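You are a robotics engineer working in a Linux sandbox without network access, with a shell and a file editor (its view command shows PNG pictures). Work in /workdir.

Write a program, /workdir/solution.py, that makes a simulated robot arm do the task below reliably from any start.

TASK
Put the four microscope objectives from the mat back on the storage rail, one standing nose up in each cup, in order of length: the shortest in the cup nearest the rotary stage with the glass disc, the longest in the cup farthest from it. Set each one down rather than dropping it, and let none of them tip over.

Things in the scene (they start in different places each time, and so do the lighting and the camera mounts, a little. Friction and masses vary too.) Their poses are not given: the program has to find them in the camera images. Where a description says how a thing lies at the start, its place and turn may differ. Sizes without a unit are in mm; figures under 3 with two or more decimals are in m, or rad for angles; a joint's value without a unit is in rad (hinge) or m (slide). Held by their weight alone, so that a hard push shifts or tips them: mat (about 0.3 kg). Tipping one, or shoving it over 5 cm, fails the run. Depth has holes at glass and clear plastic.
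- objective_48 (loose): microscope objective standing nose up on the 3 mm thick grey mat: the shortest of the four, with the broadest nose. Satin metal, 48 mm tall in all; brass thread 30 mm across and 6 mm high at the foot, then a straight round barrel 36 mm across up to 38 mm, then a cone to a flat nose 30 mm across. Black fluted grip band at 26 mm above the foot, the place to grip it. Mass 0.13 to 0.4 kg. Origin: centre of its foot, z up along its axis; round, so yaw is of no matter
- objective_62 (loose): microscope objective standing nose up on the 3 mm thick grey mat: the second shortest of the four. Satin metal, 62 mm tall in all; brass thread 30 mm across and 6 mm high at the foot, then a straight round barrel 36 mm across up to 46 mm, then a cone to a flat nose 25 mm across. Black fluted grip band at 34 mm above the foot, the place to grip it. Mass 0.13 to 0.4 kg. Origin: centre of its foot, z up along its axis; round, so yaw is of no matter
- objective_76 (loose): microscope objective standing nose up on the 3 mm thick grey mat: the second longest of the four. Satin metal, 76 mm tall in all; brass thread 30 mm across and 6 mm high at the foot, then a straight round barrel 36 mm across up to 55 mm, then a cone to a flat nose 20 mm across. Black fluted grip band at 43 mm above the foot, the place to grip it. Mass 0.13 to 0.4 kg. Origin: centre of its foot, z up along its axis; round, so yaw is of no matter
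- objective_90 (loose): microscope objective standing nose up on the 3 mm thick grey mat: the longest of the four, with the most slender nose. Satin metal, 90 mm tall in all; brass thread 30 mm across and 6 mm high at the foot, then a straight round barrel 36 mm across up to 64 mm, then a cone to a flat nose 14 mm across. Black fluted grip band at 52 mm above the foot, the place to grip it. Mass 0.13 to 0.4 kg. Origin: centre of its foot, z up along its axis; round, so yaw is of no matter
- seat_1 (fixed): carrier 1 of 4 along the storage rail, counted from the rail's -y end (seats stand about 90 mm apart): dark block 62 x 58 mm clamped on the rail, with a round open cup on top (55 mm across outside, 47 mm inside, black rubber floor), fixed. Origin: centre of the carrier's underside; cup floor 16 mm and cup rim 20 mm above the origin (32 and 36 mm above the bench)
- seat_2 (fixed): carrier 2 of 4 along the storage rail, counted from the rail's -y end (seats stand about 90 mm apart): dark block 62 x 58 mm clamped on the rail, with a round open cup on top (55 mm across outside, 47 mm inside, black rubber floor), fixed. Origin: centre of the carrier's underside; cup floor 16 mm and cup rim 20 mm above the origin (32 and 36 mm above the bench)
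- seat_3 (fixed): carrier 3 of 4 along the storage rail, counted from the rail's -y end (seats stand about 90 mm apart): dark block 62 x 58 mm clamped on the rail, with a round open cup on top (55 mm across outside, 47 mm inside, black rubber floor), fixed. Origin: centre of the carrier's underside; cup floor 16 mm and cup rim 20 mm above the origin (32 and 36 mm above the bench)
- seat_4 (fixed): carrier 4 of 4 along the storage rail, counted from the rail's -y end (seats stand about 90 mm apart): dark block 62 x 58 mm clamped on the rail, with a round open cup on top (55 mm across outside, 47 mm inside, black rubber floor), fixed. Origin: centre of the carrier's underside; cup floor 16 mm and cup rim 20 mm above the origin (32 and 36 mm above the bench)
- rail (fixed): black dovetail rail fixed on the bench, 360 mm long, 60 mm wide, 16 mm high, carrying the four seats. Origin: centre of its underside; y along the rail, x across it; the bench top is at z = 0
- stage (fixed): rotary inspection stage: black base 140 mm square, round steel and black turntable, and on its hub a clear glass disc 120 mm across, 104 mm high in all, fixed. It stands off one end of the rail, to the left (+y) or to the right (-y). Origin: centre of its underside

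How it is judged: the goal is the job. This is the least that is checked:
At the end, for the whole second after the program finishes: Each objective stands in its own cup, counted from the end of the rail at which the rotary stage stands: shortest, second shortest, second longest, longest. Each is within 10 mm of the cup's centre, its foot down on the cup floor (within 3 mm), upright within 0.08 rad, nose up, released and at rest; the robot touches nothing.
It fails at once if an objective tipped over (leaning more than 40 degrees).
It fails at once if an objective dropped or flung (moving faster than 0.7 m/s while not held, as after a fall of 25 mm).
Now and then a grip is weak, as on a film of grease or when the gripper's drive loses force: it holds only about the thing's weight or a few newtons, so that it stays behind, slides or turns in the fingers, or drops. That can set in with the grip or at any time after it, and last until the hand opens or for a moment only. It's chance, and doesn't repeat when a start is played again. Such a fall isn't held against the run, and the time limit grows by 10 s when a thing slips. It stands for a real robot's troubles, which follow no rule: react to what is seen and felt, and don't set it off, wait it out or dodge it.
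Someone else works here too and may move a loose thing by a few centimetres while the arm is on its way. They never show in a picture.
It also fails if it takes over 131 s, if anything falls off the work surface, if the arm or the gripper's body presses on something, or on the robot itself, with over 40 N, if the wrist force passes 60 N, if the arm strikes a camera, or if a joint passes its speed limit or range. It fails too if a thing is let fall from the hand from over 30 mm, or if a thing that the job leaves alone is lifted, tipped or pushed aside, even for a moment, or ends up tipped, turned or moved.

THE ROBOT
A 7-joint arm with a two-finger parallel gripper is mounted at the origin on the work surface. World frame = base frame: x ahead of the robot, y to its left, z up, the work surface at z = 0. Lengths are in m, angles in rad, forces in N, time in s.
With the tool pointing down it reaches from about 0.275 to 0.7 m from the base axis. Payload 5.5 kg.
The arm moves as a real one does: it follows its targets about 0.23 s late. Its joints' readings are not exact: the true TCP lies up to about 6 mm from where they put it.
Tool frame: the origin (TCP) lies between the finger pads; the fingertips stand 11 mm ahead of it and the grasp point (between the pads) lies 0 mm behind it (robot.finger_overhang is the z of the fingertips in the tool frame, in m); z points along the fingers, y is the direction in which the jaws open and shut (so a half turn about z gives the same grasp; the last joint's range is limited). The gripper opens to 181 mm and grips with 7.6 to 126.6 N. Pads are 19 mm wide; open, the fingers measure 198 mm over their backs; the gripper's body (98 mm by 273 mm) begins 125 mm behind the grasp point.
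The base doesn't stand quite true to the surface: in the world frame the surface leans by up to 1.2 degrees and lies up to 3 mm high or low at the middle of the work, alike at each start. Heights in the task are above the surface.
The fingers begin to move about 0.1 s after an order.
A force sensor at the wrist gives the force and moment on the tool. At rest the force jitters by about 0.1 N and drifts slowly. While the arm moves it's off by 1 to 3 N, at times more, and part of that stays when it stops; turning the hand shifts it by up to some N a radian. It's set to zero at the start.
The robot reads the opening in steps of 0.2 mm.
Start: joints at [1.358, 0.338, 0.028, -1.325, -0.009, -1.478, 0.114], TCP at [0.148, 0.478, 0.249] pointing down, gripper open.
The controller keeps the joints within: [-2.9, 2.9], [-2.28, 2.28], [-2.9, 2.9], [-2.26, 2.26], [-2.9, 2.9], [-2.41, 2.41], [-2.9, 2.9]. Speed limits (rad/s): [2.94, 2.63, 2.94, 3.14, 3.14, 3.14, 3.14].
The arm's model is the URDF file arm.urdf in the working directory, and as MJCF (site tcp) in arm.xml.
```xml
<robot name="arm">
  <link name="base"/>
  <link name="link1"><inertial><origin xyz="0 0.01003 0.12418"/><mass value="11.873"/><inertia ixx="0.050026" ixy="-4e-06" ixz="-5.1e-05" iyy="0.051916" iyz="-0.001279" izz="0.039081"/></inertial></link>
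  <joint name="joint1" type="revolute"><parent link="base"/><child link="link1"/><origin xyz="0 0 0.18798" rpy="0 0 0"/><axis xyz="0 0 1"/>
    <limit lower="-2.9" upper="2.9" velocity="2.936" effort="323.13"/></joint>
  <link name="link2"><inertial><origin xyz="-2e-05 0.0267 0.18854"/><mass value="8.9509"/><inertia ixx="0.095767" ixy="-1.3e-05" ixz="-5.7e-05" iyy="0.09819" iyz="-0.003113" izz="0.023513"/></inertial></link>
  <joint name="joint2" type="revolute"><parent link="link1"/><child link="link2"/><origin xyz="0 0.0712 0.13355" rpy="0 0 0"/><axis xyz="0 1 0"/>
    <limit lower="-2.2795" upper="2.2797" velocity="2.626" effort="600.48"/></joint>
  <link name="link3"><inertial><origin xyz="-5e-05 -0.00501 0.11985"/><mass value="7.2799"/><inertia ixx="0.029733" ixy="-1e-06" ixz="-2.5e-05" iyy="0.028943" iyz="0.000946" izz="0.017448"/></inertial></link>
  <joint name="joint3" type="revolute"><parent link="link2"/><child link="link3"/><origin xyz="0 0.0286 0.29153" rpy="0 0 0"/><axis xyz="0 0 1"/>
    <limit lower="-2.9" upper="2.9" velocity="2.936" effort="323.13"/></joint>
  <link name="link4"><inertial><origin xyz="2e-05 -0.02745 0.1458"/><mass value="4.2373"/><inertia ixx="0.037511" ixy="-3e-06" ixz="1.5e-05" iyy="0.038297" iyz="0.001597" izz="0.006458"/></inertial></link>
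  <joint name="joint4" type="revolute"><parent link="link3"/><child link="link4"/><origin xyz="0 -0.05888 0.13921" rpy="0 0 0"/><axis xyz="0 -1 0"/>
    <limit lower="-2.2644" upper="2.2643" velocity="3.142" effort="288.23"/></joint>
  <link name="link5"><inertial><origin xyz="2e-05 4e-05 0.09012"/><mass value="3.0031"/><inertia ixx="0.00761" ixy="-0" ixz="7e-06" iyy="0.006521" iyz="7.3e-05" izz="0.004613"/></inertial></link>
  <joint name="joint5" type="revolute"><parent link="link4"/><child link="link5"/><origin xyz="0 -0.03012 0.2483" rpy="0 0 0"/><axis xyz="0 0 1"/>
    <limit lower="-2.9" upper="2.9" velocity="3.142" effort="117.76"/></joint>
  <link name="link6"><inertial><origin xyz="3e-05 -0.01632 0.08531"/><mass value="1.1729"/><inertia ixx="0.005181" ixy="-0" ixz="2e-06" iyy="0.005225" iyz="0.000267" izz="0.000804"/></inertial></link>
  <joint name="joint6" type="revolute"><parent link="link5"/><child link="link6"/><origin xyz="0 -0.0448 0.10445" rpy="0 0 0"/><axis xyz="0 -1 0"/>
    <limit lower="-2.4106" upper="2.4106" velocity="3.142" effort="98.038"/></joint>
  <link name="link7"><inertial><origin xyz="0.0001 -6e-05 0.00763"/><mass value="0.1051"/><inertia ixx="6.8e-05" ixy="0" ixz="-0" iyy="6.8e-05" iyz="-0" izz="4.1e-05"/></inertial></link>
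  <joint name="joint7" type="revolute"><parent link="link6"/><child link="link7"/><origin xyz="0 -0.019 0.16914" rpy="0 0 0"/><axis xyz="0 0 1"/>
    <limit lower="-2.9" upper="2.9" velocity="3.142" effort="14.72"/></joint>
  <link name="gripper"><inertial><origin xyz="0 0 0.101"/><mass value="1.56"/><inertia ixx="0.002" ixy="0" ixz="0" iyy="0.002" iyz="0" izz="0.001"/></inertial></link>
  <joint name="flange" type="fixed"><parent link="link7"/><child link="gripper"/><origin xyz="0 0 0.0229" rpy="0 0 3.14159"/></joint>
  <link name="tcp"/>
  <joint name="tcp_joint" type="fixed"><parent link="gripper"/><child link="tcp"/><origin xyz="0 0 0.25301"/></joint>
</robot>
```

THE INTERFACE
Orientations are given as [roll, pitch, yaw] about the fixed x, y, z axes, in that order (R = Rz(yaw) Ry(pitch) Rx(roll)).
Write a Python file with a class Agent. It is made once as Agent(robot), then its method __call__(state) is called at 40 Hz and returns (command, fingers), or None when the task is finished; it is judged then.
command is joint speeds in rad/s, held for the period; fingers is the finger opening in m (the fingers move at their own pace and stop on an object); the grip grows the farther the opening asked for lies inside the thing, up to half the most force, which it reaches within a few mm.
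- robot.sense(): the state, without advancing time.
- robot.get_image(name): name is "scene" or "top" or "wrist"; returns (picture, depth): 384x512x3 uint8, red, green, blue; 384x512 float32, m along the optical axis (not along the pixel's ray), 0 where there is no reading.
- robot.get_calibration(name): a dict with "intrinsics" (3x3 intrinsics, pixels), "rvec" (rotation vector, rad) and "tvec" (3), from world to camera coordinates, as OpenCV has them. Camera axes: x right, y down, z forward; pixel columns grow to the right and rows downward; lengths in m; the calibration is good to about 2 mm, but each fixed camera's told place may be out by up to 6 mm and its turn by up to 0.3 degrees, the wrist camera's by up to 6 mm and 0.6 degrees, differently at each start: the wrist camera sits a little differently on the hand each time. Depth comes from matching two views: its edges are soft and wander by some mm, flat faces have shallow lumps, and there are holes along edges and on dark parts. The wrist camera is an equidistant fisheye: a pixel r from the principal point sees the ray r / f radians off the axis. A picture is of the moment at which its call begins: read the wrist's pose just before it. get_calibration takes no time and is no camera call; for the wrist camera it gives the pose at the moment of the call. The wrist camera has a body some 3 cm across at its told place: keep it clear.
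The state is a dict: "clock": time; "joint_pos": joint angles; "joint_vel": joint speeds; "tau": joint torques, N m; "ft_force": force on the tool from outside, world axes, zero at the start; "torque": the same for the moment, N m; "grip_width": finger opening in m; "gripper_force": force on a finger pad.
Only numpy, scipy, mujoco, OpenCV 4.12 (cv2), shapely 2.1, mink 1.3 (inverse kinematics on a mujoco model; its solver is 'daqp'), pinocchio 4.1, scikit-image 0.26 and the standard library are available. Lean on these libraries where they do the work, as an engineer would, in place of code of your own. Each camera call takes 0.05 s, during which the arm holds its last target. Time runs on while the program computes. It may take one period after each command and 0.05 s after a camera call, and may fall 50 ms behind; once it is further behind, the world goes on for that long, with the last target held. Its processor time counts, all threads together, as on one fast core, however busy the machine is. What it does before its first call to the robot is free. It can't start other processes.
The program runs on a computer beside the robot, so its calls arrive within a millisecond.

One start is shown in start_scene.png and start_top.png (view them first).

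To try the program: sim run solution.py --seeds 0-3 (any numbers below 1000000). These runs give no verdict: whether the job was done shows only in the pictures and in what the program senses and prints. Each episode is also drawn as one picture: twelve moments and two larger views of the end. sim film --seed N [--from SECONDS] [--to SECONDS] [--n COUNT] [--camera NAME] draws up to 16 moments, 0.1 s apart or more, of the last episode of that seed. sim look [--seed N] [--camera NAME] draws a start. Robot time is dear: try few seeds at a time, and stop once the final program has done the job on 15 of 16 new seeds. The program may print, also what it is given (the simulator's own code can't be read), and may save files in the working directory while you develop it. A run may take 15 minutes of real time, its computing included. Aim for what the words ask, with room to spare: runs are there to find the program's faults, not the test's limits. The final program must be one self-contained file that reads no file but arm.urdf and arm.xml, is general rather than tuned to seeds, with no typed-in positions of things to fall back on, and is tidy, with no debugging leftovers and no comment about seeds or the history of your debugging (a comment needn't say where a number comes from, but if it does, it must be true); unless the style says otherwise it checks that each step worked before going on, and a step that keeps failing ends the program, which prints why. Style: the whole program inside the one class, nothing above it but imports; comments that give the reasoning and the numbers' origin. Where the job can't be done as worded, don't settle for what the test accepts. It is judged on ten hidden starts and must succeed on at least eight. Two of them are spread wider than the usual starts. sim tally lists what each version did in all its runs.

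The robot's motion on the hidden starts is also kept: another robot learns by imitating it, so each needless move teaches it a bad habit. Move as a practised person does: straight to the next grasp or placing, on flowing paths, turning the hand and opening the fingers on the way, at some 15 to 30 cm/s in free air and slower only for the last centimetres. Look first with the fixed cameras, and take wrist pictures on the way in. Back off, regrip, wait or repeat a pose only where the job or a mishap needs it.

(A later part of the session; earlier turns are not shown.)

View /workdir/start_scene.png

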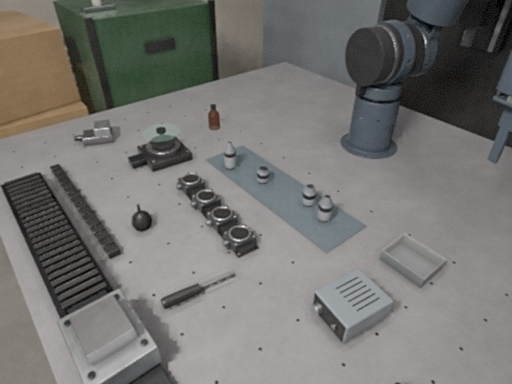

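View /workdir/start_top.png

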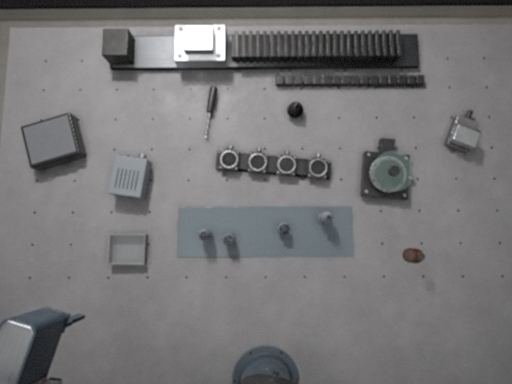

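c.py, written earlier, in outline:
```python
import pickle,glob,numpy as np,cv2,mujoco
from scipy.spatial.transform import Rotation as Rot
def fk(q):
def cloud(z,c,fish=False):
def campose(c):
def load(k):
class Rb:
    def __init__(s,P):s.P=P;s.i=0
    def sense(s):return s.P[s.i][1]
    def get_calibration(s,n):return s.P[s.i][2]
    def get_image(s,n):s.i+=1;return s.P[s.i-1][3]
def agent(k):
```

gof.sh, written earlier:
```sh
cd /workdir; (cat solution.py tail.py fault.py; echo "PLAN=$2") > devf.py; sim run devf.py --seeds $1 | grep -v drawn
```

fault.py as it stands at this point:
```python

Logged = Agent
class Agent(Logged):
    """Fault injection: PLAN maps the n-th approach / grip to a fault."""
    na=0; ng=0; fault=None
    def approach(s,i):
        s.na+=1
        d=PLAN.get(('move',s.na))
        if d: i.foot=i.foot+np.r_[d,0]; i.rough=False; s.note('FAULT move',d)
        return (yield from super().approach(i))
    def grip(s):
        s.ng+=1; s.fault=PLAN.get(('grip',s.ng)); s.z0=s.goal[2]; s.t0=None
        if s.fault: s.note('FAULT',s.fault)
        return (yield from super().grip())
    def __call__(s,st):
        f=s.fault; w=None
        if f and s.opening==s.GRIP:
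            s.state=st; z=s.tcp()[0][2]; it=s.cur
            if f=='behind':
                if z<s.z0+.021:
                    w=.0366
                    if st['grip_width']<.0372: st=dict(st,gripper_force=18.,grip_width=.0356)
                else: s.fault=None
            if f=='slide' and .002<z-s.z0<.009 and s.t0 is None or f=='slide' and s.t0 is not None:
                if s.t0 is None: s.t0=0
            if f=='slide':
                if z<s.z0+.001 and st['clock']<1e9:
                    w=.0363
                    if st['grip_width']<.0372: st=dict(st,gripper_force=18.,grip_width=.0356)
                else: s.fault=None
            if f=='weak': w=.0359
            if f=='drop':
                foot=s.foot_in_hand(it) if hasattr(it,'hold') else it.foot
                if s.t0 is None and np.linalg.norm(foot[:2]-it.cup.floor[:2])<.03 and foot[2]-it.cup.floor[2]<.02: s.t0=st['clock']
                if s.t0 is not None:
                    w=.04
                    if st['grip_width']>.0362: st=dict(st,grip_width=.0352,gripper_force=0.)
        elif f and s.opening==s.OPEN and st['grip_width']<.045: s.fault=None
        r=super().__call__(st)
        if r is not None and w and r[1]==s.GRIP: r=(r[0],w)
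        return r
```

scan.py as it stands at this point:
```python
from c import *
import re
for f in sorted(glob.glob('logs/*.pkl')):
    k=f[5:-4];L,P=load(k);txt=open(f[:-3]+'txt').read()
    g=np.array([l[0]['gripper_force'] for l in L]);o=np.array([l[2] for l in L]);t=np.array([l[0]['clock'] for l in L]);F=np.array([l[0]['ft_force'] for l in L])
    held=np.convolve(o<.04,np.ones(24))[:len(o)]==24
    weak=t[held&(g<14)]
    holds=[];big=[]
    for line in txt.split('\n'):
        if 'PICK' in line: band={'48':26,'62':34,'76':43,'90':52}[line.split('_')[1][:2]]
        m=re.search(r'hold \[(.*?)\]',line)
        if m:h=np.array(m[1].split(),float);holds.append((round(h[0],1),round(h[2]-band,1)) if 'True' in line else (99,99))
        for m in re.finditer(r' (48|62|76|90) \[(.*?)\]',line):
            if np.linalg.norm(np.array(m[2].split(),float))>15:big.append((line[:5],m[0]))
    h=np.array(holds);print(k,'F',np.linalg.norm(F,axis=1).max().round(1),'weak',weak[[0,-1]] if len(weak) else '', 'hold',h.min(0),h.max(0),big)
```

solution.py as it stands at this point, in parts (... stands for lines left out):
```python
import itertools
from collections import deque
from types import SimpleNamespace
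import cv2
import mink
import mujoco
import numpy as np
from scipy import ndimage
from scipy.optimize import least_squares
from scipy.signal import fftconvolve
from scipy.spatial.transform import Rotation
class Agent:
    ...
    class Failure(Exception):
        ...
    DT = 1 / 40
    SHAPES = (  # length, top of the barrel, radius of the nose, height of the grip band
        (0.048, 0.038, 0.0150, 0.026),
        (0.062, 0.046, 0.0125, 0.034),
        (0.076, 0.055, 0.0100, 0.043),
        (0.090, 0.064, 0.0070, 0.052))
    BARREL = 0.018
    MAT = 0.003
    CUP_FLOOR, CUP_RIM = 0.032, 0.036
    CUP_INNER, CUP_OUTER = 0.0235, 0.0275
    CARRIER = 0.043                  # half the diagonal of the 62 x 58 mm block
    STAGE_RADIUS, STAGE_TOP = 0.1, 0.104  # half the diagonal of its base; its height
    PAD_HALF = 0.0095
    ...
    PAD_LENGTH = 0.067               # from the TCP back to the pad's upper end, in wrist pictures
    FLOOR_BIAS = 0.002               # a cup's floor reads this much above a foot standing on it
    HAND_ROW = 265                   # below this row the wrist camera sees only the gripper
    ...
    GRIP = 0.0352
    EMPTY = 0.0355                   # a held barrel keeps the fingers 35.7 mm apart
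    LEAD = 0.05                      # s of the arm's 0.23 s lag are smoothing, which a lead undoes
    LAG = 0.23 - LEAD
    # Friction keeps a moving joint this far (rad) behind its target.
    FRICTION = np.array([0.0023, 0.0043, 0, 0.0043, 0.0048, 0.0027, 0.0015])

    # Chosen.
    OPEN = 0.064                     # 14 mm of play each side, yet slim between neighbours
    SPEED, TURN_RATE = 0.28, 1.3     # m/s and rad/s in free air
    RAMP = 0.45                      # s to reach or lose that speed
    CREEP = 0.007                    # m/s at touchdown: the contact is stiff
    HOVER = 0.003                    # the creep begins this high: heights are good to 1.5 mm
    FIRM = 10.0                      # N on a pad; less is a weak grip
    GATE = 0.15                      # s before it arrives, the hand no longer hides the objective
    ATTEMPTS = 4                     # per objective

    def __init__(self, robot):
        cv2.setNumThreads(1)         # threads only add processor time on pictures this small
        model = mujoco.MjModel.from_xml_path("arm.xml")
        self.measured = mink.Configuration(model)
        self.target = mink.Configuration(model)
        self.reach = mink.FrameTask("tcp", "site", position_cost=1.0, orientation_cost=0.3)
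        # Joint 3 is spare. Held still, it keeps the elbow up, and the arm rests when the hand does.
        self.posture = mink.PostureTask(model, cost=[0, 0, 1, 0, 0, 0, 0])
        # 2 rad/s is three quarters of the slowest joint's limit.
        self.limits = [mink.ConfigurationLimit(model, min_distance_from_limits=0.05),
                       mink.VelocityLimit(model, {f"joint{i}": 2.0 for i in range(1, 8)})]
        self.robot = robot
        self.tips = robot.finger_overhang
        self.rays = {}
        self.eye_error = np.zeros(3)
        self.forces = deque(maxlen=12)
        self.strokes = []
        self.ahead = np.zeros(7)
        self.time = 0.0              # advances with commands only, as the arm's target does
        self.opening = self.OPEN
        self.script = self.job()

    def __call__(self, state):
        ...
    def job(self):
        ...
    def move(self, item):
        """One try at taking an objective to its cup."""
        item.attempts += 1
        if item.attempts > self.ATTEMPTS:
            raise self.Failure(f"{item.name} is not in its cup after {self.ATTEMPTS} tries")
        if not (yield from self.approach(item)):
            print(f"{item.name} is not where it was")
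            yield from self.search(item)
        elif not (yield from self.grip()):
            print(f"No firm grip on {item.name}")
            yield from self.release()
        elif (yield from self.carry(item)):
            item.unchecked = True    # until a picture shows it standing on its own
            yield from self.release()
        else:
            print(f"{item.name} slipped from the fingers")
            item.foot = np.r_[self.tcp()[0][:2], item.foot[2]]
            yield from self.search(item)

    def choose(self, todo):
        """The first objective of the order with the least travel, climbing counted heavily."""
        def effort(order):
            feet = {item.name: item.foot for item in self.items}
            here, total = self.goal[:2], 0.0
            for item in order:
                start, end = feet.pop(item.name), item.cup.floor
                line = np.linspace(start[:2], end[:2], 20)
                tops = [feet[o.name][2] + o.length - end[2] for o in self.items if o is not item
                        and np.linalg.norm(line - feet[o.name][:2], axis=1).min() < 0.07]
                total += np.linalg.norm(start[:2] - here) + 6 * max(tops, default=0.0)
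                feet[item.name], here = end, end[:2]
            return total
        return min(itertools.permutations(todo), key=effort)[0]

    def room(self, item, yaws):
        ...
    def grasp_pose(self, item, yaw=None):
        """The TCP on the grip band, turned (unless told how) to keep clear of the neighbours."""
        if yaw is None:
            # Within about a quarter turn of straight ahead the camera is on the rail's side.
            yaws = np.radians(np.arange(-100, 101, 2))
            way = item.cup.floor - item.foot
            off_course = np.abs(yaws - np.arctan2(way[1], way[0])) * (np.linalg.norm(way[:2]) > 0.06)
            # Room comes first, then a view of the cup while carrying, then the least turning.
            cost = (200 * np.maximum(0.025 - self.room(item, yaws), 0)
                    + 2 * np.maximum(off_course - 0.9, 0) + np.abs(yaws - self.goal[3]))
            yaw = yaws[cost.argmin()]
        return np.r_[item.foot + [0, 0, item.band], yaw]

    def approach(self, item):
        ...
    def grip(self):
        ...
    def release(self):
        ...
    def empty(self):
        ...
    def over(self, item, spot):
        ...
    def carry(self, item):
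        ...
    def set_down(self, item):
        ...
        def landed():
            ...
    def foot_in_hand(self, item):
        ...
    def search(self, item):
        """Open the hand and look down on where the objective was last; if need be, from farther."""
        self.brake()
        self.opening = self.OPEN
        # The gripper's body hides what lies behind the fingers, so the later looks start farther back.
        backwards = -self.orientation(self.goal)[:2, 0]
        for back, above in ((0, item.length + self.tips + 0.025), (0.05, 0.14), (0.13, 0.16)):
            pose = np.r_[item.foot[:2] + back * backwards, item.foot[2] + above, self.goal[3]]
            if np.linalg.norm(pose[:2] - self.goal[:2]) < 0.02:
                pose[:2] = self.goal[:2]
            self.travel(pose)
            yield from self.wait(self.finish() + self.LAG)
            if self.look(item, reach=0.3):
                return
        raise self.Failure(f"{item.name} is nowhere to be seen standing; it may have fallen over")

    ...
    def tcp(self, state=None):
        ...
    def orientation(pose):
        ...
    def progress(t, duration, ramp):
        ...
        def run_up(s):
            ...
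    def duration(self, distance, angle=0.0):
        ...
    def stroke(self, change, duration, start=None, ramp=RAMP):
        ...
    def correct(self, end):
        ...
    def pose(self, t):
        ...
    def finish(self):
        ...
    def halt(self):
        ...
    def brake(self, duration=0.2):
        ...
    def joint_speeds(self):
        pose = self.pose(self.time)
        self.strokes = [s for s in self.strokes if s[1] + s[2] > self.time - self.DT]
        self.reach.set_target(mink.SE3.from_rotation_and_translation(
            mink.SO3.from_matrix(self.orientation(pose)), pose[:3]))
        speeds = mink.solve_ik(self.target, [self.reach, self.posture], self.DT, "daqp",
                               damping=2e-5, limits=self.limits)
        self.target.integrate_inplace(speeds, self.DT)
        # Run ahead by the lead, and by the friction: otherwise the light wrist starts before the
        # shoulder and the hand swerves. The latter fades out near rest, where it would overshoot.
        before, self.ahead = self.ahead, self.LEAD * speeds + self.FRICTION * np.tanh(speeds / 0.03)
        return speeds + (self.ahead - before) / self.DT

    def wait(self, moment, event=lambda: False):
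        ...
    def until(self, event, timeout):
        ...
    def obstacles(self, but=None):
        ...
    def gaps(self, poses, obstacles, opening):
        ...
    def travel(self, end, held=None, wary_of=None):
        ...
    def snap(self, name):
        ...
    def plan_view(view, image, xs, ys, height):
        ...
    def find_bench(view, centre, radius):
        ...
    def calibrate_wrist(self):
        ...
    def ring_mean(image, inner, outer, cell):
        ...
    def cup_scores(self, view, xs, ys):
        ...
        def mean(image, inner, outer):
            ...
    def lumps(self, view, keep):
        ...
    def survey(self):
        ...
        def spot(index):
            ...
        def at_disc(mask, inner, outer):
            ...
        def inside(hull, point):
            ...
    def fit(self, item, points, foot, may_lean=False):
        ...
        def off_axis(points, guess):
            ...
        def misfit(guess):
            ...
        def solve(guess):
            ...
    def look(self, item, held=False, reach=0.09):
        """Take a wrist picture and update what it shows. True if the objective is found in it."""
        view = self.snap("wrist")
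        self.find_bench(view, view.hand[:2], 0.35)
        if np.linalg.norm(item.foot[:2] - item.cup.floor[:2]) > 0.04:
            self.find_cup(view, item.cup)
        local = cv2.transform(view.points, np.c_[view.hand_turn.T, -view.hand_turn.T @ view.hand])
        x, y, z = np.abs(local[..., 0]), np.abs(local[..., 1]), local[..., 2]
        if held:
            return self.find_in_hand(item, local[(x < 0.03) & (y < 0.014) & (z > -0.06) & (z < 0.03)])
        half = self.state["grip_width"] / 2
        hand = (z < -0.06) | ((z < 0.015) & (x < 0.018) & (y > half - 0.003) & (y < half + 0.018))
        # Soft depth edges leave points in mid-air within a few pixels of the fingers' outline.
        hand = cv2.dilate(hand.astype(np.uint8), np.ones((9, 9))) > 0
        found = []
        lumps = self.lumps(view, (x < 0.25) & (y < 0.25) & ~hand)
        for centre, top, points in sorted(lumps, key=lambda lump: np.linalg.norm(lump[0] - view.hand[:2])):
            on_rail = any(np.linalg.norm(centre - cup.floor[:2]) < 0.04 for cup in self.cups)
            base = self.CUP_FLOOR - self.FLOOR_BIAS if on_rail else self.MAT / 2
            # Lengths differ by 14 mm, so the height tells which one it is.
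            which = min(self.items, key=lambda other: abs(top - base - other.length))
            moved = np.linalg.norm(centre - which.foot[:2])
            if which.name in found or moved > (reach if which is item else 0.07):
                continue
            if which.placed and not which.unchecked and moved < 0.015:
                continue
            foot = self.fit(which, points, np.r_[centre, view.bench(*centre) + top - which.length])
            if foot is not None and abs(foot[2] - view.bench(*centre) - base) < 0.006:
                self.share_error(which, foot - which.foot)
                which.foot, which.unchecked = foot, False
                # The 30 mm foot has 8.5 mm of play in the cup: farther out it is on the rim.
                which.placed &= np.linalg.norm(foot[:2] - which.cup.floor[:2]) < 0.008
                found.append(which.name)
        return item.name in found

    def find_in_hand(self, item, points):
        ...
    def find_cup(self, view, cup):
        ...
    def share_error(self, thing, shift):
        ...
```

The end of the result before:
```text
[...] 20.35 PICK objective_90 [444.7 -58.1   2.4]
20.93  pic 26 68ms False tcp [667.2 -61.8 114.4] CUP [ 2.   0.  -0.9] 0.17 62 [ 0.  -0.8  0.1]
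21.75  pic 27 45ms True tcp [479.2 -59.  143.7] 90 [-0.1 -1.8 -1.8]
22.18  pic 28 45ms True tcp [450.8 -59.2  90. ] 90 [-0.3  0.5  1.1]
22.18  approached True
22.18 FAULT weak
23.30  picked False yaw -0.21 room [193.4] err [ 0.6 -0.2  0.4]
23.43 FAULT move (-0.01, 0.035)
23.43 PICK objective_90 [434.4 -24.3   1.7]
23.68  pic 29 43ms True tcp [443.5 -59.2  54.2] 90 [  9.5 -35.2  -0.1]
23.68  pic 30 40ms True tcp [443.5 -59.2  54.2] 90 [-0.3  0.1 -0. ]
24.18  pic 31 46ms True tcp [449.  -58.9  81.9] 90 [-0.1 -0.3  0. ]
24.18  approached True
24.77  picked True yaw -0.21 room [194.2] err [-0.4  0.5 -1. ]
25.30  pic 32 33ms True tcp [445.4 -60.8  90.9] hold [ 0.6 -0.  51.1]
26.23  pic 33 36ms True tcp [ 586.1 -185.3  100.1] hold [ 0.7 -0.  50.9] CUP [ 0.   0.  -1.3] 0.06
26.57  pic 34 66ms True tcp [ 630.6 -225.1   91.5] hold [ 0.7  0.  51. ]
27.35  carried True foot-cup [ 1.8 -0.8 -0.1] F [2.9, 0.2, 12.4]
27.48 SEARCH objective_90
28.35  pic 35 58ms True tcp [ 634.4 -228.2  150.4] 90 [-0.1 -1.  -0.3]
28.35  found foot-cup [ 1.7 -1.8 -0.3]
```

```bash
cd /workdir; python - <<'E'
s=open('solution.py').read()
def rep(a,b):
    global s
    assert s.count(a)==1,(a,s.count(a)); s=s.replace(a,b)
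def between(a,b,new):
    global s
    i=s.index(a); j=s.index(b,i) if b else len(s); s=s[:i]+new+s[j:]
rep("""        self.measured = mink""","""        model.jnt_range[3, 1] = -0.15    # never straighten the elbow: at full stretch the hand tilts
        self.measured = mink""")
rep("""        before, self.ahead = self.ahead, self.LEAD * speeds + self.FRICTION * np.tanh(speeds / 0.04)""".replace("0.04","0.03")+"""
        return speeds + (self.ahead - before) / self.DT
""","""        wanted = self.LEAD * speeds + self.FRICTION * np.tanh(speeds / 0.03)
        command = np.clip(speeds + (wanted - self.ahead) / self.DT, -self.JOINT_SPEED, self.JOINT_SPEED)
        self.ahead += (command - speeds) * self.DT
        return command
""")
rep("        # 2 rad/s is three quarters of the slowest joint's limit.\n","")
rep('f"joint{i}": 2.0 for','f"joint{i}": self.JOINT_SPEED for')
rep("    RAMP = 0.45 ","    JOINT_SPEED = 2.0                # rad/s, three quarters of the slowest joint's limit\n    RAMP = 0.45 ")
rep("""            item.foot = np.r_[self.tcp()[0][:2], item.foot[2]]
""","""            below = self.tcp()[0][:2]
            item.foot = np.r_[below, item.cup.floor[2] if self.near_cup(below, 0.08) else item.foot[2]]
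""")
rep("""    def choose(""","""    def near_cup(self, place, distance):
        return any(np.linalg.norm(place - cup.floor[:2]) < distance for cup in self.cups)

    def choose(""")
rep("""            on_rail = any(np.linalg.norm(centre - cup.floor[:2]) < 0.04 for cup in self.cups)
            base = self.CUP_FLOOR - self.FLOOR_BIAS if on_rail else self.MAT / 2
""","""            # It stands on the rail, or else on the mat or the bench.
            base = self.CUP_FLOOR - self.FLOOR_BIAS if self.near_cup(centre, 0.04) else self.MAT / 2
""")
rep("""            pose = np.r_[item.foot[:2] + back * backwards, item.foot[2] + above, self.goal[3]]
""","""            height = max(item.foot[2] + above, self.goal[2])
            pose = np.r_[item.foot[:2] + back * backwards, height, self.goal[3]]
""")
rep("""(200 * np.maximum(0.025 - self.room(item, yaws), 0)
                    + 2 * np""","""(8 * np.maximum(1 - self.room(item, yaws) / 0.025, 0) ** 2
                    + 1.5 * np""")
rep("""        if np.linalg.norm(item.foot[:2] - item.cup.floor[:2]) > 0.04:
            self.find_cup(view, item.cup)
""","""        # Its own cup, and one more that has yet to be seen, in case that is hidden when its turn comes.
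        others = sorted((cup for cup in self.cups if cup.rough and cup is not item.cup),
                        key=lambda cup: np.linalg.norm(cup.floor - view.eye))
        for cup in [item.cup] + others[:1]:
            self.find_cup(view, cup)
""")
open('solution.py','w').write(s)
s=open('fault.py').read()
between("            if f=='slide' and","            if f=='weak'","""            if f=='slide':
                if s.t0 is None and s.goal[2]>s.z0+.01: s.t0=st['clock']
                if s.t0 is None or st['clock']<s.t0+.2:
                    w=.0363
                    if st['grip_width']<.0372: st=dict(st,gripper_force=18.,grip_width=.0356)
                else:
                    if st['clock']<s.t0+.42: st=dict(st,gripper_force=18.,grip_width=.0356)
                    else: s.fault=None
""")
open('fault.py','w').write(s)
E
cat > d5.py <<'E'
from c import *
import solution
from scipy import ndimage
seen=set()
for f in sorted(glob.glob('old/*.pkl')+glob.glob('logs/*.pkl')):
    fh=open(f,'rb');P=[pickle.load(fh)[1:] for _ in range(2)]
    key=round(P[1][2]['tvec'][0],5)
    if key in seen: continue
    seen.add(key);r=Rb(P);a=solution.Agent(r);out={}
    lo=a.lumps;cs=a.cup_scores
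    def lumps(v,k): x=lo(v,k);out['l']=x;out['v']=v;return x
    def cups(v,xs,ys): x=cs(v,xs,ys);out['c']=x[0]*x[1];return x
    a.lumps=lumps;a.cup_scores=cups;a(P[0][1]);v=out['v'];sc=out['c']
    pk=np.sort(sc[sc==ndimage.maximum_filter(sc,15)])[::-1][:6]
    col=cv2.blur(v.colour.astype('f'),(5,5))+1;b=np.log(col[...,2]/col[...,0]);lv=abs(v.height)<.012;b-=np.median(b[lv]);m=lv&(abs(v.points[...,0]-.44)<.04)&(abs(v.points[...,1])<.22)
    o=lv&~((abs(v.points[...,0]-.44)<.11)&(abs(v.points[...,1])<.31))
    tops=[[round(float(l[1])*1e3-i.length*1e3-3) for l in out['l'] if np.linalg.norm(l[0]-i.foot[:2])<.002][0] for i in a.items]
    F=np.array([i.foot[:2] for i in a.items]);d=np.linalg.norm(F[:,None]-F,axis=2)+np.eye(4)
    print(f[-9:-4],'cups',pk.round(2),'mat',np.percentile(b[m],[10,50]).round(2),'bench',np.percentile(b[o],[90,99]).round(2),'n',len(out['l']),tops,'dmin %.3f'%d.min(),'rmax %.3f'%max(np.linalg.norm(c.floor[:2]) for c in a.cups))
# reach test
a.strokes=[];a.goal=a.pose(a.time) if 0 else np.r_[a.tcp()[0],1.27]
for end in ([.6,.1,.1,0],[.73,.1,.07,.5],[.73,.1,.16,.5],[.73,.1,.2,.5],[.45,0,.15,0],[.3,.2,.03,-1.75],[.4,-.35,.03,1.75]):
    ch=np.array(end)-a.goal;a.stroke(ch,a.duration(np.linalg.norm(ch[:3]),ch[3]));V=[]
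    while a.time<a.finish()+0 and a.strokes:
        a.time+=.025;V.append(a.joint_speeds())
    for _ in range(8):a.time+=.025;V.append(a.joint_speeds())
    p,R=fk(a.target.q);print(end,p,'tilt',np.arccos(-R[2,2]).round(3),abs(np.array(V)).max(0).round(2),abs(np.diff(V,axis=0)).max().round(2),a.target.q.round(2))
E
python d5.py
```

```bash
cd /workdir; mv logs/* old; sh gof.sh 0-2 "{('grip',1):'behind',('grip',2):'slide',('grip',4):'drop',('grip',6):'slide'}"; grep -v "pic.*tcp[^h]*$" logs/*.txt -h| cut -c1-140
```

```text
30486 cups [0.37 0.36 0.34 0.33 0.05 0.05] mat [0.11 0.13] bench [0.   0.02] n 8 [3, -1, -2, -9] dmin 0.100 rmax 0.676
30487 cups [0.34 0.32 0.29 0.24 0.06 0.05] mat [0.11 0.12] bench [0.   0.02] n 6 [0, -4, -6, -4] dmin 0.088 rmax 0.693
17227 cups [0.35 0.34 0.32 0.32 0.09 0.07] mat [0.09 0.1 ] bench [0.   0.02] n 7 [2, 1, -2, -5] dmin 0.067 rmax 0.691
17228 cups [0.35 0.33 0.3  0.29 0.09 0.03] mat [0.12 0.13] bench [0.   0.03] n 7 [-1, 1, -6, -6] dmin 0.081 rmax 0.695
17230 cups [0.32 0.32 0.31 0.3  0.07 0.06] mat [0.09 0.1 ] bench [0.   0.02] n 5 [0, -2, -2, -6] dmin 0.093 rmax 0.659
17234 cups [0.36 0.33 0.32 0.3  0.12 0.07] mat [0.13 0.14] bench [0.   0.04] n 6 [-1, -1, -4, -3] dmin 0.101 rmax 0.684
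25837 cups [0.36 0.36 0.35 0.34 0.05 0.04] mat [0.09 0.1 ] bench [0.   0.01] n 7 [1, 0, 1, -4] dmin 0.082 rmax 0.709
25838 cups [0.31 0.29 0.28 0.28 0.07 0.07] mat [0.11 0.12] bench [0.   0.02] n 8 [3, 1, -2, -3] dmin 0.085 rmax 0.689
25840 cups [0.34 0.34 0.32 0.32 0.06 0.04] mat [0.11 0.12] bench [0.   0.03] n 7 [2, -4, 0, 0] dmin 0.064 rmax 0.653
25842 cups [0.4  0.39 0.34 0.34 0.08 0.06] mat [0.11 0.12] bench [0.   0.03] n 10 [2, 3, -3, -9] dmin 0.070 rmax 0.692
30288 cups [0.41 0.39 0.38 0.38 0.06 0.06] mat [0.09 0.1 ] bench [0.   0.02] n 5 [4, 1, -4, -4] dmin 0.070 rmax 0.626
30323 cups [0.32 0.3  0.26 0.25 0.07 0.06] mat [0.14 0.15] bench [0.   0.03] n 5 [2, -1, -4, -5] dmin 0.107 rmax 0.690
30343 cups [0.37 0.32 0.32 0.3  0.06 0.05] mat [0.09 0.1 ] bench [0.   0.02] n 6 [1, -3, -6, -5] dmin 0.066 rmax 0.706
30370 cups [0.33 0.33 0.33 0.32 0.05 0.05] mat [0.12 0.13] bench [0.   0.02] n 6 [6, -2, -2, -7] dmin 0.064 rmax 0.669
11754 cups [0.44 0.41 0.35 0.35 0.12 0.04] mat [0.1  0.11] bench [0.   0.02] n 6 [1, 0, -5, -5] dmin 0.067 rmax 0.686
11758 cups [0.29 0.28 0.28 0.27 0.12 0.05] mat [0.09 0.1 ] bench [0.   0.02] n 6 [0, 0, -1, -7] dmin 0.074 rmax 0.631
11756 cups [0.37 0.37 0.36 0.33 0.06 0.05] mat [0.16 0.17] bench [0.   0.03] n 4 [1, -3, 0, -6] dmin 0.087 rmax 0.704
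11761 cups [0.32 0.32 0.31 0.27 0.06 0.02] mat [0.12 0.13] bench [0.   0.02] n 9 [3, 1, -1, -3] dmin 0.108 rmax 0.717
20349 cups [0.36 0.33 0.33 0.32 0.06 0.05] mat [0.12 0.13] bench [0.   0.03] n 8 [4, 0, -1, -7] dmin 0.090 rmax 0.702
20350 cups [0.38 0.35 0.33 0.3  0.1  0.03] mat [0.11 0.13] bench [0.   0.02] n 5 [1, 1, -1, -8] dmin 0.076 rmax 0.675
20351 cups [0.26 0.25 0.24 0.23 0.07 0.05] mat [0.11 0.12] bench [0.   0.03] n 10 [-1, 3, 0, -8] dmin 0.075 rmax 0.670
20352 cups [0.35 0.34 0.34 0.33 0.05 0.04] mat [0.1  0.11] bench [0.   0.02] n 6 [3, 3, -2, -4] dmin 0.073 rmax 0.703
[0.6, 0.1, 0.1, 0] [0.6 0.1 0.1] tilt nan [0.59 0.43 0.   0.54 0.05 0.26 0.19] 0.37 [ 0.24  0.67  0.03 -1.22 -0.02 -1.25  0.26]
[0.73, 0.1, 0.07, 0.5] [0.73 0.1  0.07] tilt 0.0 [0.08 0.87 0.   1.55 0.02 0.69 1.2 ] 0.19 [ 0.2   1.08  0.03 -0.51 -0.02 -1.55 -0.28]
[0.73, 0.1, 0.16, 0.5] [0.7276 0.0997 0.1591] tilt 0.012 [0.03 1.19 0.   1.82 0.03 1.22 0.05] 2.53 [ 0.21  1.11  0.03 -0.2  -0.03 -1.82 -0.29]
[0.73, 0.1, 0.2, 0.5] [0.7228 0.099  0.1968] tilt 0.036 [0.01 0.23 0.   0.   0.02 0.12 0.01] 0.07 [ 0.21  1.06  0.03 -0.2  -0.03 -1.85 -0.29]
[0.45, 0, 0.15, 0] [0.45 0.   0.15] tilt nan [0.14 2.   0.01 2.   0.27 2.   0.45] 1.79 [ 0.1   0.28  0.03 -1.7  -0.01 -1.16  0.13]
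[0.3, 0.2, 0.03, -1.75] [0.3  0.2  0.03] tilt 0.0 [0.52 0.13 0.   0.46 0.01 0.34 1.82] 0.17 [ 0.71  0.27  0.03 -2.13 -0.01 -0.74  2.5 ]
[0.4, -0.35, 0.03, 1.75] [ 0.4  -0.35  0.03] tilt 0.0 [0.63 0.29 0.   0.52 0.01 0.23 1.94] 0.17 [-0.64  0.59  0.03 -1.6  -0.02 -0.95 -2.35]
/workdir/d5.py:27: RuntimeWarning: invalid value encountered in arccos
  p,R=fk(a.target.q);print(end,p,'tilt',np.arccos(-R[2,2]).round(3),abs(np.array(V)).max(0).round(2),abs(np.diff(V,axis=0)).max().round(2),a.target.q.round(2))
```

```text
seed 0: ran (34.65 s)
  peaks (forces smoothed over 0.04 s; joint_speed as a share of its limit): {'wrist_N': 26.5, 'joint_speed': 0.38}
  printed:
    LOG 1799224921_3025
    objective_90 is slipping: putting it back to grip it anew
    objective_90 slipped from the fingers
    objective_90 is slipping: putting it back to grip it anew
    objective_90 slipped from the fingers
    objective_48 slipped from the fingers
    objective_62 is slipping: putting it back to grip it anew
    All four objectives stand in their cups
    final [[1.5, -0.2, 0.2], [1.2, 0.9, 0.1], [0.8, -0.0, 0.4], [0.6, 0.6, 0.1]] [2, 2, 1, 3]
seed 1: ran (36.03 s)
  peaks (forces smoothed over 0.04 s; joint_speed as a share of its limit): {'wrist_N': 26.78, 'joint_speed': 0.38}
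  printed:
    LOG 1799224921_3023
    objective_76 is slipping: putting it back to grip it anew
    objective_76 slipped from the fingers
    objective_76 is slipping: putting it back to grip it anew
    objective_76 slipped from the fingers
    objective_48 slipped from the fingers
    objective_62 is slipping: putting it back to grip it anew
    All four objectives stand in their cups
    final [[2.7, -0.8, 1.0], [0.5, 0.6, 0.7], [2.3, -0.4, 0.6], [0.8, -0.2, -0.0]] [2, 2, 3, 1]
seed 2: ran (35.73 s)
  peaks (forces smoothed over 0.04 s; joint_speed as a share of its limit): {'wrist_N': 29.36, 'joint_speed': 0.55}
  printed:
    LOG 1799224921_3022
    objective_48 is slipping: putting it back to grip it anew
    objective_48 slipped from the fingers
    objective_48 is slipping: putting it back to grip it anew
    objective_62 slipped from the fingers
    objective_90 is slipping: putting it back to grip it anew
    All four objectives stand in their cups
    final [[-0.7, -0.1, 0.9], [2.0, -1.9, 1.0], [0.9, -1.7, 0.2], [0.4, -0.6, -0.2]] [3, 2, 1, 2]
3 run
0.00 PICK objective_48 [ 489.5 -167.8    0.7]
3.42  approached True
3.42 FAULT behind
4.08  picked True yaw 1.26 room [58.8] err [ 0.7 -0.7  1.1]
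4.58  pic 5 35ms True tcp [ 483.2 -175.    62.2] hold [ 0.8  0.  59.5]
4.70  carried False foot-cup [-169.4 -352.3  -32.7] F [0.2, -1.1, 1.7]
4.70 SEARCH objective_48
5.10  found foot-cup [-171.  -351.9  -32.7]
5.10 PICK objective_48 [ 482.1 -173.3    2.7]
5.75  approached True
5.75 FAULT slide
6.35  picked True yaw 1.26 room [58.6] err [ 0.  -0.2  0.2]
6.85  pic 9 75ms True tcp [ 482.4 -174.5   63.6] hold [ 0.4 -0.  35.6]
7.97  carried True foot-cup [-170.8 -351.6  -32.7] F [-0.5, 0.2, 2.6]
8.07 PICK objective_48 [ 482.3 -173.     2.7]
8.28  approached True
8.90  picked True yaw 1.26 room [59.3] err [-1.1 -0.3 -1.1]
9.40  pic 12 65ms True tcp [ 484.9 -173.7   64.5] hold [ 0.2 -0.  25. ]
10.85  pic 13 81ms True tcp [624.4 121.   82.2] hold [ 0.3 -0.  25. ] CUP [ 4.   2.  -3.7] 0.06 62 [ 4.   2.  -3.7] 90 [ 4.   2.  -3.7]
11.20  pic 14 91ms True tcp [652.2 177.7  75.4] hold [ 0.3 -0.  25.1]
11.45  carried True foot-cup [-3.8 -0.6  0.8] F [-3.3, -0.4, 14.2]
11.55 PICK objective_62 [ 413.  -240.5   -1.5]
14.25  approached True
14.25 FAULT drop
14.88  picked True yaw 1.26 room [88.4] err [ 0.9 -0.9  1.1]
15.38  pic 18 38ms True tcp [ 409.2 -243.5   68.8] hold [ 0.8 -0.  35.2]
16.88  pic 19 61ms True tcp [599.5  37.7  90.7] hold [ 0.6 -0.  35.2] CUP [ 3.   2.  -3.2] 0.06 90 [ 3.   2.  -3.2]
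17.23  pic 20 33ms True tcp [633.4  88.4  83.5] hold [ 0.7 -0.  35.3]
17.32  carried False foot-cup [-228.8 -335.7  -28.7] F [0.1, 1.1, -0.5]
17.32 SEARCH objective_62
18.15  found foot-cup [-0.7 -2.1  0.5]
18.15 PICK objective_62 [637.9  89.8  31.4]
18.85  approached True
19.45  picked True yaw 1.26 room [61.7] err [ 0.2 -0.3 -0. ]
19.45  pic 24 44ms True tcp [637.5  90.   65.7] hold [ 0.3 -0.  34.1]
19.77  pic 25 66ms True tcp [635.6  89.4  67.7] hold [ 0.1 -0.  34.1]
20.40  carried True foot-cup [ 1.  -1.5  0.6] F [-1.1, -0.1, 8.9]
20.52 PICK objective_90 [400.9 227.3   3.6]
22.60  approached True
22.60 FAULT slide
23.23  picked True yaw -0.1 room [88.4] err [1.5 0.1 1.5]
23.75  pic 29 37ms True tcp [403.3 234.3  95. ] hold [ 1.8 -0.  61.6]
24.80  carried True foot-cup [-197.6  321.1  -22.9] F [-0.0, -0.8, 0.1]
24.93 PICK objective_90 [402.8 234.9   6.9]
25.12  approached True
25.75  picked True yaw -0.1 room [88.4] err [-0.7  0.7 -0.8]
26.27  pic 32 53ms True tcp [404.5 234.5  96.8] hold [ 0.7 -0.  51.2]
27.65  pic 33 69ms True tcp [566.6 -30.9 109.9] hold [ 0.7 -0.  51.4] CUP [0.  0.  0.1] 0.06
28.00  pic 34 61ms True tcp [595.1 -82.5  97.5] hold [ 0.7 -0.  51.4]
28.70  carried True foot-cup [ 0.7  0.8 -0.3] F [1.2, 1.4, 13.9]
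28.82 PICK objective_76 [445.7  33.    5.9]
30.57  approached True
31.23  picked True yaw -0.1 room [118.9] err [1.5 0.2 1.6]
31.75  pic 38 26ms True tcp [447.3  30.5  81. ] hold [-1.6 -0.  44.7]
32.38  pic 39 72ms True tcp [554.7  12.8  94.6] hold [-1.7 -0.  44.8] CUP [0.  0.  0.9] 0.07
32.73  pic 40 42ms True tcp [615.    2.4  88. ] hold [-1.7 -0.  44.7]
33.40  carried True foot-cup [ 0.7 -0.2  0.3] F [-2.7, 0.3, 9.8]
33.52 SEARCH objective_76
34.38  found foot-cup [ 0.9 -1.7  0.2]
0.00 PICK objective_76 [ 457.7 -215.2   -6.6]
3.58  approached True
3.58 FAULT behind
4.20  picked True yaw 1.26 room [49.4] err [ 0.6 -0.1  1.1]
4.70  pic 5 43ms True tcp [ 462.7 -231.8   78.2] hold [ 0.6  0.  76. ]
4.83  carried False foot-cup [-217.8 -319.9  -27.9] F [0.2, 0.1, 0.9]
4.83 SEARCH objective_76
5.35  found foot-cup [-220.4 -319.3  -27.9]
5.35 PICK objective_76 [ 459.6 -230.3    2.5]
6.08  approached True
6.08 FAULT slide
6.67  picked True yaw 1.26 room [50.6] err [0.5 0.2 0.5]
7.17  pic 9 54ms True tcp [ 460.1 -231.    78.9] hold [ 0.1  0.  52.9]
7.17  carried False foot-cup [-220.5 -319.2  -28. ] F [-0.6, 0.7, -2.3]
7.17 SEARCH objective_76
7.78  found foot-cup [-213.3 -316.   -28.1]
7.78 PICK objective_76 [ 466.7 -227.     2.2]
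8.50  approached True
9.10  picked True yaw 1.26 room [52.9] err [ 0.5  0.2 -0.3]
9.60  pic 13 50ms True tcp [ 467.5 -227.5   79.7] hold [ 0.2  0.  42.8]
11.00  pic 14 122ms True tcp [643.1  35.4  94.8] hold [ 0.1  0.  42.8] CUP [1.  2.  0.7] 0.07
11.35  pic 15 100ms True tcp [677.5  87.6  88.4] hold [-0.   0.  42.9]
12.12  carried True foot-cup [2.4 0.2 0.5] F [0.9, 1.0, 12.6]
12.22 PICK objective_48 [449.  -44.8   2.9]
14.18  approached True
14.18 FAULT drop
14.80  picked True yaw 1.26 room [51.4] err [ 1.1 -0.1  1.2]
15.30  pic 19 45ms True tcp [447.6 -43.2  64.6] hold [-0.6  0.  27.3]
16.75  pic 20 65ms True tcp [606.7 219.  108.9] hold [-0.4  0.  27.2] CUP [1.  1.  1.2] 0.06
17.10  pic 21 69ms True tcp [635.3 269.9  74.7] hold [-0.4  0.  27.3]
17.20  carried False foot-cup [-192.  -314.6  -28.6] F [-0.1, 0.9, -2.2]
17.20 SEARCH objective_48
18.00  found foot-cup [-3.1 -2.5  1.1]
18.00 PICK objective_48 [638.4 269.8  34.1]
18.65  approached True
19.27  picked True yaw 1.26 room [69.] err [0.5 0.1 0.6]
19.27  pic 25 80ms True tcp [638.7 270.   60.6] hold [ 0.3  0.  26.9]
19.62  pic 26 64ms True tcp [636.4 268.2  62.5] hold [ 0.1  0.  26.7]
20.38  carried True foot-cup [ 2.5 -0.2  0.8] F [-1.0, 1.2, 10.9]
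20.50 PICK objective_62 [488.2  30.7   4.6]
22.48  approached True
22.48 FAULT slide
23.12  picked True yaw 1.26 room [83.4] err [ 1.2 -0.1  1.6]
23.65  pic 30 46ms True tcp [490.1  31.3  74.3] hold [ 1.5  0.  42.8]
24.73  carried True foot-cup [-169.9 -155.2  -26.4] F [0.2, 1.1, 0.9]
24.85 PICK objective_62 [489.5  32.2   4.9]
25.02  approached True
25.68  picked True yaw 1.26 room [82.7] err [-0.1  0.  -0.7]
26.20  pic 33 43ms True tcp [491.9  32.3  76.2] hold [-0.2  0.  33.3]
27.02  pic 34 72ms True tcp [609.2 144.   85.9] hold [-0.2  0.  33.3] CUP [0. 1. 1.] 0.07
27.38  pic 35 77ms True tcp [654.7 186.9  79.2] hold [-0.1  0.  33.3]
28.05  carried True foot-cup [0.7 1.  0.6] F [-0.4, 1.5, 7.6]
28.18 PICK objective_90 [400.8 143.4   5.3]
30.15  approached True
30.82  picked True yaw 0.49 room [180.9] err [1.6 0.1 1.4]
31.35  pic 39 33ms True tcp [401.6 144.1  92.5] hold [-1.2  0.  53.5]
32.52  pic 40 35ms True tcp [640.2  39.6 104.9] hold [-1.2  0.  53.7] CUP [ 0.  -2.  -0.5] 0.07
32.88  pic 41 58ms True tcp [695.9  13.5  96.6] hold [-1.   0.  53.4]
33.67  carried True foot-cup [0.9 0.2 0.2] F [0.0, 2.8, 12.8]
33.80 SEARCH objective_90
34.67  found foot-cup [ 0.8 -0.2 -0. ]
0.00 PICK objective_90 [474.   93.9   4.6]
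2.67  approached True
2.67 FAULT behind
3.33  picked True yaw -0.17 room [56.4] err [0.7 0.1 1.2]
3.85  pic 5 47ms True tcp [476.5  92.1  92.8] hold [-2.6 -0.  87.2] CUP [0.  0.  0.1] 0.3
3.95  carried False foot-cup [-145.1  267.8  -23.1] F [0.5, 0.0, -0.0]
3.95 SEARCH objective_90
4.58  found foot-cup [-146.1  266.   -23.6]
4.58 PICK objective_90 [473.7  91.2   5.6]
5.47  approached True
5.47 FAULT slide
6.08  picked True yaw -0.17 room [54.9] err [0.6 0.4 0.9]
6.58  pic 9 24ms True tcp [473.9  91.1  89.5] hold [ 2.5  0.  61.9]
6.65  carried False foot-cup [-146.5  266.3  -23.8] F [0.8, 0.1, -1.9]
6.65 SEARCH objective_90
7.28  found foot-cup [-140.4  259.6  -23.5]
7.28 PICK objective_90 [479.5  84.8   5.8]
8.03  approached True
8.62  picked True yaw -0.17 room [48.9] err [0.4 0.5 0.1]
9.12  pic 13 46ms True tcp [480.2  84.5  90.5] hold [-0.3 -0.  52.3]
10.22  pic 14 67ms True tcp [ 591.4 -120.   103.2] hold [-0.   0.  52.4] CUP [ 0.  -4.   0.2] 0.06
10.57  pic 15 62ms True tcp [ 617.4 -172.7   95.1] hold [-0.2  0.  52.2]
11.30  carried True foot-cup [ 0.8  0.3 -0.5] F [-0.3, -0.1, 5.1]
11.40 PICK objective_48 [ 475.3 -157.2    1.9]
12.93  approached True
12.93 FAULT drop
13.57  picked True yaw -0.03 room [37.3] err [ 0.9 -1.3  1.3]
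14.07  pic 19 55ms True tcp [ 473.7 -162.1   62.2] hold [-1.2 -0.  27.7]
15.25  pic 20 58ms True tcp [641.6  28.6  81.3] hold [-1.   0.  27.7] CUP [ 1.   4.  -0.9] 0.06
15.55  carried False foot-cup [-210.5 -240.3  -28.5] F [0.6, -0.9, 0.2]
15.55 SEARCH objective_48
16.35  found foot-cup [-5.2 -1.4  0.2]
16.35 PICK objective_48 [679.8  77.6  32.3]
17.00  approached True
17.62  picked True yaw -0.03 room [199.7] err [ 0.5 -0.5  0.6]
17.68  pic 24 86ms True tcp [680.4  76.7  58.7] hold [ 0.   0.  26.8]
18.02  pic 25 62ms True tcp [680.3  76.5  64.7] hold [-0.4  0.  26.8]
18.85  carried True foot-cup [ 1.7 -0.6 -0.3] F [-1.3, -0.9, 11.2]
18.98 PICK objective_62 [421.7 -82.3   3.2]
21.07  approached True
21.07 FAULT slide
21.73  picked True yaw 0.56 room [23.4] err [ 1.3 -0.1  1.4]
22.25  pic 29 37ms True tcp [419.4 -85.9  78.1] hold [ 2.2  0.  41.3]
23.65  carried True foot-cup [-239.9  -72.2  -26.7] F [0.7, 0.3, 8.2]
23.77 PICK objective_62 [422.  -85.    4.2]
23.95  approached True
24.60  picked True yaw 0.59 room [23.8] err [ 0.  -0.1 -0.5]
25.12  pic 32 37ms True tcp [424.2 -86.   80.8] hold [ 0.1  0.  33.7]
26.18  pic 33 56ms True tcp [604.  -30.2 127.6] hold [ 0.2  0.  33.8] CUP [-1.  -2.   0.4] 0.06
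26.52  pic 34 58ms True tcp [655.9 -13.8  82.1] hold [ 0.2  0.  33.8]
27.32  carried True foot-cup [ 1.5  1.2 -0.5] F [0.5, 1.2, 5.3]
27.45 PICK objective_76 [446.6 -24.6   4.4]
29.25  approached True
29.93  picked True yaw 0.59 room [121.3] err [ 1.2 -1.   1.5]
30.45  pic 38 26ms True tcp [447.1 -24.8  81.6] hold [-0.   0.  45.2]
31.20  pic 39 69ms True tcp [581.  -66.6  95.6] hold [-0.3  0.  45. ] CUP [ 1.  -1.  -0.1] 0.06
31.55  pic 40 33ms True tcp [637.  -85.9  87.6] hold [-0.  0. 45.]
32.33  carried True foot-cup [ 1.3  0.1 -0.2] F [-0.4, 0.9, 4.9]
32.45 SEARCH objective_76
33.30  found foot-cup [ 0.8 -0.   0.4]
```

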